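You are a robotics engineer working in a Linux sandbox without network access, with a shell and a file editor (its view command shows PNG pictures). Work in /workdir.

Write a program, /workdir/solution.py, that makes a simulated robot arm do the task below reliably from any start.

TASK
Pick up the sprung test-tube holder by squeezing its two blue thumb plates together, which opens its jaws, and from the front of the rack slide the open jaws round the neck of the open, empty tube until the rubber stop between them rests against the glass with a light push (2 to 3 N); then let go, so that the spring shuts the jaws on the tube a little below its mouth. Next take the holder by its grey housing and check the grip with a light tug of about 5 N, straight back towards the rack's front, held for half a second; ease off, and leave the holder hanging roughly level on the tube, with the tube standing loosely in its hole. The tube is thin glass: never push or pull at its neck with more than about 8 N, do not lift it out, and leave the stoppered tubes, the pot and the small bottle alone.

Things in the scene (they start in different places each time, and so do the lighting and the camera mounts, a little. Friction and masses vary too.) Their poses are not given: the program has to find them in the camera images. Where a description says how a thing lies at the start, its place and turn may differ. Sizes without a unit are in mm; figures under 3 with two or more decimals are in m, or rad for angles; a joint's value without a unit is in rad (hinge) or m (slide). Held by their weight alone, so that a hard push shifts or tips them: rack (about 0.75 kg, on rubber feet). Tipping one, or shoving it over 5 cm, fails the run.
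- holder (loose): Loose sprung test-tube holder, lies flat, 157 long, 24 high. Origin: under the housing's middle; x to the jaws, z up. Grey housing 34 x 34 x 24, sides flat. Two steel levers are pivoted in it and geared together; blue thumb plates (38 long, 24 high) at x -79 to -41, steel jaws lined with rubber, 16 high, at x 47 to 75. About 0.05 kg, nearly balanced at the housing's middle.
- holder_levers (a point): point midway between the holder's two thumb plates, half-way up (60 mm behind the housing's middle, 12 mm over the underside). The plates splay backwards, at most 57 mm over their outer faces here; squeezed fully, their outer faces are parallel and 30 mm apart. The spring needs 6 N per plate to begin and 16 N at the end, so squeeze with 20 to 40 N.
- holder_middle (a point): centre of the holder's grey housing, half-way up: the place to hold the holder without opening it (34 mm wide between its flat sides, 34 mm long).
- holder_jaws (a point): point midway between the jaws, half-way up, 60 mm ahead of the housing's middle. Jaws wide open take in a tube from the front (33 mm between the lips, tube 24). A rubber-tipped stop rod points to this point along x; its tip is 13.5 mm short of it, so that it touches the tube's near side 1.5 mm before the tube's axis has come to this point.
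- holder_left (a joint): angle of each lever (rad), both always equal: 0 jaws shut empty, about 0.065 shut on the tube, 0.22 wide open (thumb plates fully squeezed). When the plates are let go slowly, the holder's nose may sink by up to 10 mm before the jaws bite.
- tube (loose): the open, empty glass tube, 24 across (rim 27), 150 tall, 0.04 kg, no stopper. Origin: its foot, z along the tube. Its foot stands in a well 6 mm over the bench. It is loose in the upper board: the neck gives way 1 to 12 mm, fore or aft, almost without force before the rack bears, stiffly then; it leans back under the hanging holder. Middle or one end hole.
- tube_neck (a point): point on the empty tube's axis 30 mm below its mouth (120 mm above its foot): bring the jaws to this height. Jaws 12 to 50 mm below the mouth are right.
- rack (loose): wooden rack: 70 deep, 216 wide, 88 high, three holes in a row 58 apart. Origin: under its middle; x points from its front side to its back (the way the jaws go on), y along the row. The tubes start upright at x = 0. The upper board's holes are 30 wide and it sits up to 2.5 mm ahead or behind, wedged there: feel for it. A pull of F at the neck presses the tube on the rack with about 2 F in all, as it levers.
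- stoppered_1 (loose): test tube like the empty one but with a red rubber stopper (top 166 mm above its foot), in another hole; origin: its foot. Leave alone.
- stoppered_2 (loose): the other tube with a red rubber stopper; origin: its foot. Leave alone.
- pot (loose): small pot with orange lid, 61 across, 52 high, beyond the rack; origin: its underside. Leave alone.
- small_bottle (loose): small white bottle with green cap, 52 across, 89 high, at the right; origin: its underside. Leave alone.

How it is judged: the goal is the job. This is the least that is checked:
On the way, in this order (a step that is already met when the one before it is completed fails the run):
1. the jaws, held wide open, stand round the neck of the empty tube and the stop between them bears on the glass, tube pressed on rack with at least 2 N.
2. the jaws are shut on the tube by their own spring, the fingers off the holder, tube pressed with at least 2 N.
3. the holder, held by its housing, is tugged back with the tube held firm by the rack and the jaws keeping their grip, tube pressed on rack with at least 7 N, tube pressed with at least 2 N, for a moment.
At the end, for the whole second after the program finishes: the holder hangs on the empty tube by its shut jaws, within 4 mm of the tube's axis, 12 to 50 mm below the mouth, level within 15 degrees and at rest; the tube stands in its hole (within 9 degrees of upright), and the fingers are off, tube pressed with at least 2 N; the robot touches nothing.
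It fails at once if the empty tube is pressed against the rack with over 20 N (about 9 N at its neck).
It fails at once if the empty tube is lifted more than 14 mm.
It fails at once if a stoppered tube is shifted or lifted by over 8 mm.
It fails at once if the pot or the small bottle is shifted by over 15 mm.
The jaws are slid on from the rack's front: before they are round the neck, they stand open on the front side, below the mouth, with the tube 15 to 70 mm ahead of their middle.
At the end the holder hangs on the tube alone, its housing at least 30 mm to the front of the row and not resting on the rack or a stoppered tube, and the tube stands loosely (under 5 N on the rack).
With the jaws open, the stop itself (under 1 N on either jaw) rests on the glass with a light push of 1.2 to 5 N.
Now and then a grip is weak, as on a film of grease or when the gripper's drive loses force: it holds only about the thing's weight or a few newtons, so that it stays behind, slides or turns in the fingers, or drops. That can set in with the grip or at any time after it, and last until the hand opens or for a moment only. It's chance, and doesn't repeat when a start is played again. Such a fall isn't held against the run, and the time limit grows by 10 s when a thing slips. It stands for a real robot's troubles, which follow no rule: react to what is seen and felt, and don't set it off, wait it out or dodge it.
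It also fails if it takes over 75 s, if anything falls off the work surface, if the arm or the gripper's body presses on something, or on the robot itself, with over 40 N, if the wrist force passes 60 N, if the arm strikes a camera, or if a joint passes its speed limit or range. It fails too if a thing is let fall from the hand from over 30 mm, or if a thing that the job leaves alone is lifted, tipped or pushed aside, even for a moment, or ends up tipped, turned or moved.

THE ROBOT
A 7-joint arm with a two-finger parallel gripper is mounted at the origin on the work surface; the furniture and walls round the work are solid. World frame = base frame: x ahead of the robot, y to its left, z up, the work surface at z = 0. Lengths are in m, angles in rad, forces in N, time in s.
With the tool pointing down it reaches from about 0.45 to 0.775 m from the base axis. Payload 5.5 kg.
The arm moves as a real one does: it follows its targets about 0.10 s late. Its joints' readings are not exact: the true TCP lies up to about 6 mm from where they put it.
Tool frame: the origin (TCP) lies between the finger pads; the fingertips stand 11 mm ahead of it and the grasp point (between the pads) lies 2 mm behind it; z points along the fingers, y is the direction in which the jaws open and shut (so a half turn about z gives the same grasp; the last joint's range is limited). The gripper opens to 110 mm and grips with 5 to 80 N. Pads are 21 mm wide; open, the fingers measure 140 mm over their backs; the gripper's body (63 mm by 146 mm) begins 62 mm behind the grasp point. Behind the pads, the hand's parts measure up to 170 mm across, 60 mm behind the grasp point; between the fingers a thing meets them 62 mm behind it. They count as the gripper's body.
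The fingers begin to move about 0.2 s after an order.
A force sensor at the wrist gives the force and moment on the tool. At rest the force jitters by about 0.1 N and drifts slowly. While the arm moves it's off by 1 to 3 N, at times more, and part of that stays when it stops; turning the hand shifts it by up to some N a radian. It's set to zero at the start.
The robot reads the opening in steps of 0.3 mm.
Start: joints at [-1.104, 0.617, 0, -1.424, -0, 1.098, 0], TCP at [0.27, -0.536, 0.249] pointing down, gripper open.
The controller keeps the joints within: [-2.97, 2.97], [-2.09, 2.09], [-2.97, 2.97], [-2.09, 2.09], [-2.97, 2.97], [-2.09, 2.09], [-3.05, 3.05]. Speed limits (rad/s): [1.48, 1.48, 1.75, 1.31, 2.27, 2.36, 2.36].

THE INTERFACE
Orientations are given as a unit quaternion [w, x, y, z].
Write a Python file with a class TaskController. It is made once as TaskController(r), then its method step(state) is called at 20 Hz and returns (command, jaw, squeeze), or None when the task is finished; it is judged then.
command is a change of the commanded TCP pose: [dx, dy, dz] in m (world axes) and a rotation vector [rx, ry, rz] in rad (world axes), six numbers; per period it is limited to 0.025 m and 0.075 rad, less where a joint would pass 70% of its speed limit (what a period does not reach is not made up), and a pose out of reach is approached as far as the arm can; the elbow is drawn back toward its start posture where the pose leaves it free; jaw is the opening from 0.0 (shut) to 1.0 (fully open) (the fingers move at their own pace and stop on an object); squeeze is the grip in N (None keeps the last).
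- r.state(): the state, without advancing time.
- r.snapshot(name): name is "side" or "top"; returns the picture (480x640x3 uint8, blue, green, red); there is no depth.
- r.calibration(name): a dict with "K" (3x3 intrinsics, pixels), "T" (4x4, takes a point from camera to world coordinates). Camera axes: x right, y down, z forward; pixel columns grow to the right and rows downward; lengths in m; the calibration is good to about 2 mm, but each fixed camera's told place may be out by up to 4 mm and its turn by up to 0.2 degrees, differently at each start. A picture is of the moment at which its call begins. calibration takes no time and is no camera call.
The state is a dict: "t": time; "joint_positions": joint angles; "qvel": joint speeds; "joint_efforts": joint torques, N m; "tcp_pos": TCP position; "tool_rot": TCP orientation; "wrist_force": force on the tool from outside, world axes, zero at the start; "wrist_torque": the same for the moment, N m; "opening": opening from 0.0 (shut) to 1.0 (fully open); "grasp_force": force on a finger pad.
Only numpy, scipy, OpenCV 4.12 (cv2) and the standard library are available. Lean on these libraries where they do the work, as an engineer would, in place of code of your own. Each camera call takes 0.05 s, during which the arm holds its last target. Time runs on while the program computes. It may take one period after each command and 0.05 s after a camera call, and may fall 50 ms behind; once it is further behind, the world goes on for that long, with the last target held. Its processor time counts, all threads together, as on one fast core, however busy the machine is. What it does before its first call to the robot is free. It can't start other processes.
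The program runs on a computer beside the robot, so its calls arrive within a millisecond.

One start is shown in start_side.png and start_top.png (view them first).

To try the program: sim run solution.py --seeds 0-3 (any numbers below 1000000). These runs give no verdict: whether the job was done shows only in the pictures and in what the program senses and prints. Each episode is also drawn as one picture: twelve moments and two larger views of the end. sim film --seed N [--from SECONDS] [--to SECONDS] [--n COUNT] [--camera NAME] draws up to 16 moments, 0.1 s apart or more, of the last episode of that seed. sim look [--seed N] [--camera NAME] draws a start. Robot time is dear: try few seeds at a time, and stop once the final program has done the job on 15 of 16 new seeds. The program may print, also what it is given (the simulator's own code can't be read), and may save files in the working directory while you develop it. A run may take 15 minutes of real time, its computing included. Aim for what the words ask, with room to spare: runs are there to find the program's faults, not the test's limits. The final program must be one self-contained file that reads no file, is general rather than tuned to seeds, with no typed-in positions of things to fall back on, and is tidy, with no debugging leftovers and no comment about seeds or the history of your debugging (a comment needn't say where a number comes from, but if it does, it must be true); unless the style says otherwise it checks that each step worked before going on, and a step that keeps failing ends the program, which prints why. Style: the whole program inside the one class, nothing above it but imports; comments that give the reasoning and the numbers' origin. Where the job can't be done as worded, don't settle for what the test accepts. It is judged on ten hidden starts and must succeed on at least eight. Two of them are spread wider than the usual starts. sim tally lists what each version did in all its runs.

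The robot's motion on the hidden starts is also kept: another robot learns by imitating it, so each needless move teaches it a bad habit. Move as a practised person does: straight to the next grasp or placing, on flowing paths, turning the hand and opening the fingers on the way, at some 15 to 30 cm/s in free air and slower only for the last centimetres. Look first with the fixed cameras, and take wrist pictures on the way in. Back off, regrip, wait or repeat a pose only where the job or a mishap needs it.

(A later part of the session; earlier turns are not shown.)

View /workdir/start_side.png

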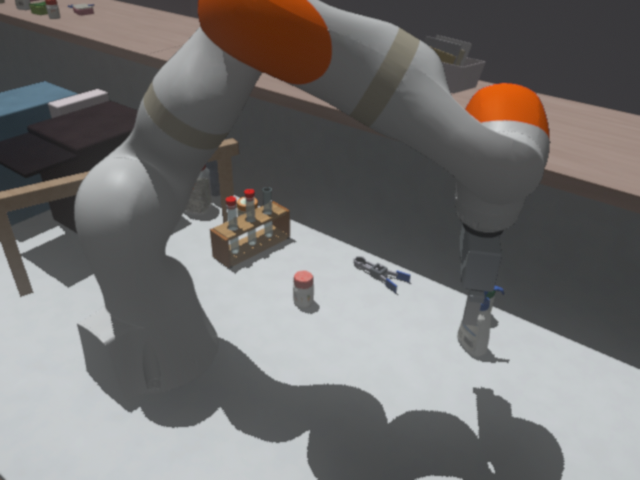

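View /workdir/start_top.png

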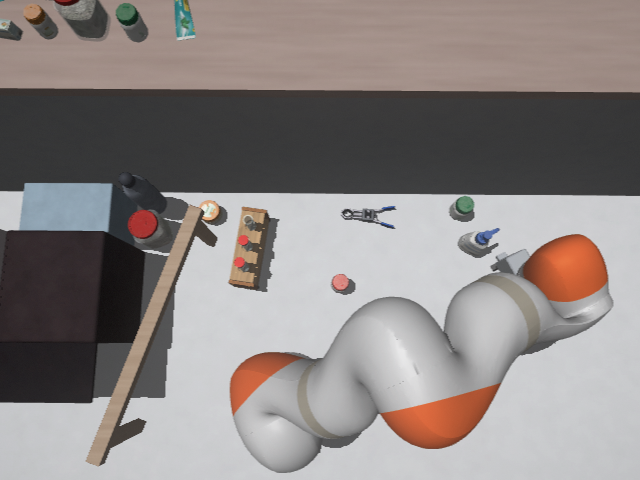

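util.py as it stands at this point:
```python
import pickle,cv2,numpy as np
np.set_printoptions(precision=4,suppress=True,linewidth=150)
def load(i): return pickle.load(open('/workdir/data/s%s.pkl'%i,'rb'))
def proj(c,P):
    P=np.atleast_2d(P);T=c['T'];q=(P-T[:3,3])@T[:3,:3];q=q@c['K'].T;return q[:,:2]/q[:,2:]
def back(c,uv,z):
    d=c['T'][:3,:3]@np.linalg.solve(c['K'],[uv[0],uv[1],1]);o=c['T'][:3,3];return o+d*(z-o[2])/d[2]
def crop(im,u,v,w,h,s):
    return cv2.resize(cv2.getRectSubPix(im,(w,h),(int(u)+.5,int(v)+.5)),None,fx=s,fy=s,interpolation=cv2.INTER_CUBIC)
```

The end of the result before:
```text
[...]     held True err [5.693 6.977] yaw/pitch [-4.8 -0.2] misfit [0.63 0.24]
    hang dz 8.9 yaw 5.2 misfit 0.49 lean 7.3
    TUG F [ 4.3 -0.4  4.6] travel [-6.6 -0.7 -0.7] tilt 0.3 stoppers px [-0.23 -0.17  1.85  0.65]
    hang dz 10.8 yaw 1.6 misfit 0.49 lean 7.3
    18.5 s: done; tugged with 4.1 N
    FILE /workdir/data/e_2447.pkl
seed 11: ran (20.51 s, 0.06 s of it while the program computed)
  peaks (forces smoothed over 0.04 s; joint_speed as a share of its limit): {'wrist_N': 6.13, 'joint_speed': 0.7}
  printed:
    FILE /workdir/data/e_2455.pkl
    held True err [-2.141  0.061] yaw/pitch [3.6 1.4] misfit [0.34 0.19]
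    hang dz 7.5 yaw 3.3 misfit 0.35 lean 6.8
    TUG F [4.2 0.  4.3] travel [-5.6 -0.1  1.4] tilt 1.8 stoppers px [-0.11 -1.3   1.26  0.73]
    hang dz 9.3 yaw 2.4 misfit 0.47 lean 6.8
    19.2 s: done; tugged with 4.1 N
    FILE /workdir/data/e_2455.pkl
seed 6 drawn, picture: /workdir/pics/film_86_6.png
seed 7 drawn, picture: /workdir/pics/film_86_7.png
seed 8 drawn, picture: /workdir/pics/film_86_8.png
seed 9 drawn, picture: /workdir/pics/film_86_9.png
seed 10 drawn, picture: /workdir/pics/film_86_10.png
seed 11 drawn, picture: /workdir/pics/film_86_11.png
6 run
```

```bash
cd /workdir; cat > tg.py <<'E'
from util import *
import sys
for s in sys.argv[1:]:
    log,pics=pickle.load(open('data/r%s.pkl'%s,'rb'));c=pics[-1][3];B=np.array([c['inward'],c['row'],[0,0,1]])
    z=[l for l in log if l[0]=='tug/wait'][-1];print('seed',s)
    for l in [l for l in log if l[0]=='tug'][::4]:
        F=B@(l[1]['wrist_force']-z[1]['wrist_force']);M=B@(l[1]['wrist_torque']-z[1]['wrist_torque'])
        print('%.2f'%l[1]['t'],(B@(l[1]['tcp_pos']-z[2][:3])*1e3).round(1),'tilt %.1f'%np.degrees(l[2][4]),F.round(1),M.round(2),'C %.2f'%(M[1]+.19*F[0]+.06*F[2]))
E
python3 tg.py 6 9
```

View /workdir/pics/film_86_9.png

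```text
seed 6
13.38 [ 0. -0. -0.] tilt 0.0 [ 0.2 -0.1 -0.1] [-0.06 -0.09 -0.01] C -0.06
13.58 [-0.  -0.  -0.1] tilt 0.2 [0.5 0.1 0.3] [-0.05 -0.17 -0.02] C -0.06
13.78 [-0.3 -0.2 -0.3] tilt 0.1 [ 1.2 -0.1  1.9] [-0.08 -0.43 -0.02] C -0.10
13.98 [-0.8 -0.3 -0.7] tilt 0.5 [2.6 0.2 2.9] [-0.05 -0.71 -0.02] C -0.04
14.18 [-1.5 -0.3 -0.6] tilt 0.7 [3.1 0.  3.6] [-0.05 -0.9  -0.01] C -0.10
14.38 [-2.1 -0.4 -0.4] tilt 0.7 [3.5 0.3 3.6] [-0.06 -1.06 -0.  ] C -0.18
14.58 [-2.5 -0.4 -0.3] tilt 0.9 [ 3.9 -0.1  3.9] [-0.05 -1.15 -0.  ] C -0.17
14.78 [-2.8 -0.5 -0.4] tilt 0.8 [3.9 0.5 4.1] [-0.05 -1.17  0.  ] C -0.19
14.98 [-3.2 -0.5 -0.5] tilt 0.6 [4.  0.3 4.4] [-0.04 -1.19  0.01] C -0.17
15.18 [-3.5 -0.5 -0.5] tilt 0.7 [3.6 0.2 4.1] [-0.04 -1.14  0.01] C -0.21
15.38 [-3.8 -0.5 -0.2] tilt 1.1 [4.7 0.3 4.3] [-0.03 -1.17  0.02] C -0.03
15.58 [-4.  -0.6 -0.1] tilt 1.1 [4.2 0.1 3.9] [-0.07 -1.21 -0.  ] C -0.18
15.78 [-4.3 -0.5 -0.1] tilt 0.8 [4.1 0.2 3.8] [-0.04 -1.26  0.01] C -0.25
15.98 [-4.5 -0.6 -0.3] tilt 0.8 [4.3 0.1 4.4] [-0.03 -1.22  0.01] C -0.14
16.18 [-4.8 -0.6 -0.4] tilt 0.6 [3.9 0.2 4.3] [-0.03 -1.22  0.01] C -0.22
16.38 [-5.  -0.6 -0.5] tilt 0.5 [3.9 0.3 4.5] [-0.02 -1.19  0.01] C -0.18
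16.58 [-5.3 -0.6 -0.5] tilt 0.5 [4.4 0.2 4.2] [-0.03 -1.23  0.02] C -0.14
16.78 [-5.6 -0.6 -0.7] tilt 0.2 [4.  0.1 4.2] [-0.02 -1.21  0.01] C -0.19
17.03 [-5.8 -0.7 -0.8] tilt 0.0 [3.2 0.2 4.1] [-0.03 -1.17  0.01] C -0.31
17.23 [-5.5 -0.6 -0.9] tilt 0.0 [3.4 0.5 3.9] [ 0.02 -1.08  0.02] C -0.20
17.43 [-4.4 -0.6 -0.4] tilt 0.5 [ 3.4 -0.1  1.4] [-0.06 -0.9   0.  ] C -0.17
17.63 [-2.9 -0.6  0.3] tilt 0.7 [3.6 0.4 0.3] [-0.02 -0.8   0.01] C -0.11
17.83 [-1.7 -0.6  0.3] tilt 0.6 [2.3 0.2 0.3] [-0.02 -0.61  0.  ] C -0.16
18.03 [-0.7 -0.6  0.5] tilt 1.0 [ 2.3  0.3 -0.1] [ 0.   -0.52  0.01] C -0.10
seed 9
12.46 [-0.  0. -0.] tilt 0.3 [ 0.1 -0.4  0.3] [-0.01  0.04  0.  ] C 0.08
12.66 [-0.1  0.   0.3] tilt 0.8 [ 0.8 -0.6 -0.2] [-0.   -0.17 -0.01] C -0.03
12.86 [-0.3 -0.1  0.3] tilt 1.0 [ 1.5 -0.2  2. ] [ 0.01 -0.45  0.  ] C -0.05
13.06 [-0.7 -0.   0.6] tilt 2.1 [ 3.5 -0.2  3.5] [ 0.02 -0.85  0.01] C 0.03
13.26 [-1.  -0.   1.6] tilt 2.4 [ 3.4 -0.4  3. ] [-0.03 -0.92  0.  ] C -0.09
13.46 [-1.8  0.   1.5] tilt 2.9 [ 3.7 -0.2  4. ] [-0.07 -0.99  0.  ] C -0.05
13.66 [-2.2  0.   2.1] tilt 3.4 [ 4.  -0.5  3.4] [-0.07 -1.07 -0.01] C -0.10
13.86 [-2.5  0.   2.4] tilt 3.7 [ 4.  -0.3  4.2] [-0.05 -1.09  0.01] C -0.07
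14.06 [-2.8  0.   2.6] tilt 3.7 [ 4.  -0.4  3.9] [-0.05 -1.16 -0.  ] C -0.17
14.26 [-3.1  0.   2.8] tilt 3.8 [ 4.5 -0.3  3.6] [-0.05 -1.24  0.  ] C -0.17
14.46 [-3.3 -0.   2.7] tilt 3.8 [ 4.5 -0.5  4.3] [-0.04 -1.26  0.01] C -0.15
14.66 [-3.6 -0.   2.7] tilt 3.6 [ 4.4 -0.1  4.5] [ 0.   -1.26  0.  ] C -0.15
14.86 [-3.8 -0.   2.6] tilt 3.6 [ 4.3 -0.   4.5] [-0.01 -1.25  0.  ] C -0.16
15.06 [-4.  -0.   2.7] tilt 4.1 [ 4.9 -0.4  3.8] [-0.03 -1.26  0.  ] C -0.10
15.26 [-4.1 -0.   3.1] tilt 4.3 [ 4.  -0.3  3.8] [-0.02 -1.14 -0.  ] C -0.16
15.46 [-4.3 -0.   3.5] tilt 4.3 [ 4.6 -0.3  3.1] [-0.02 -1.24  0.  ] C -0.18
15.66 [-4.5 -0.   3.4] tilt 4.7 [ 5.2 -0.4  4.3] [-0.02 -1.3   0.  ] C -0.07
15.86 [-4.5 -0.   3.5] tilt 4.4 [ 4.5 -0.6  4.3] [-0.05 -1.29  0.  ] C -0.18
16.11 [-4.5 -0.   3.5] tilt 4.8 [ 4.8 -0.5  3.8] [-0.03 -1.26 -0.  ] C -0.13
16.31 [-3.7 -0.   3.7] tilt 4.7 [ 4.3 -0.4  2.8] [-0.06 -1.14 -0.01] C -0.15
16.51 [-2.4  0.   3.9] tilt 4.5 [ 3.5 -0.4  0.1] [-0.08 -0.85 -0.01] C -0.16
16.71 [-1.1  0.   3.6] tilt 4.0 [ 2.5 -0.6 -0.1] [-0.06 -0.54 -0.01] C -0.07
16.91 [-0.2  0.   3. ] tilt 3.6 [ 1.9 -0.3 -0.5] [-0.06 -0.4  -0.  ] C -0.07
```

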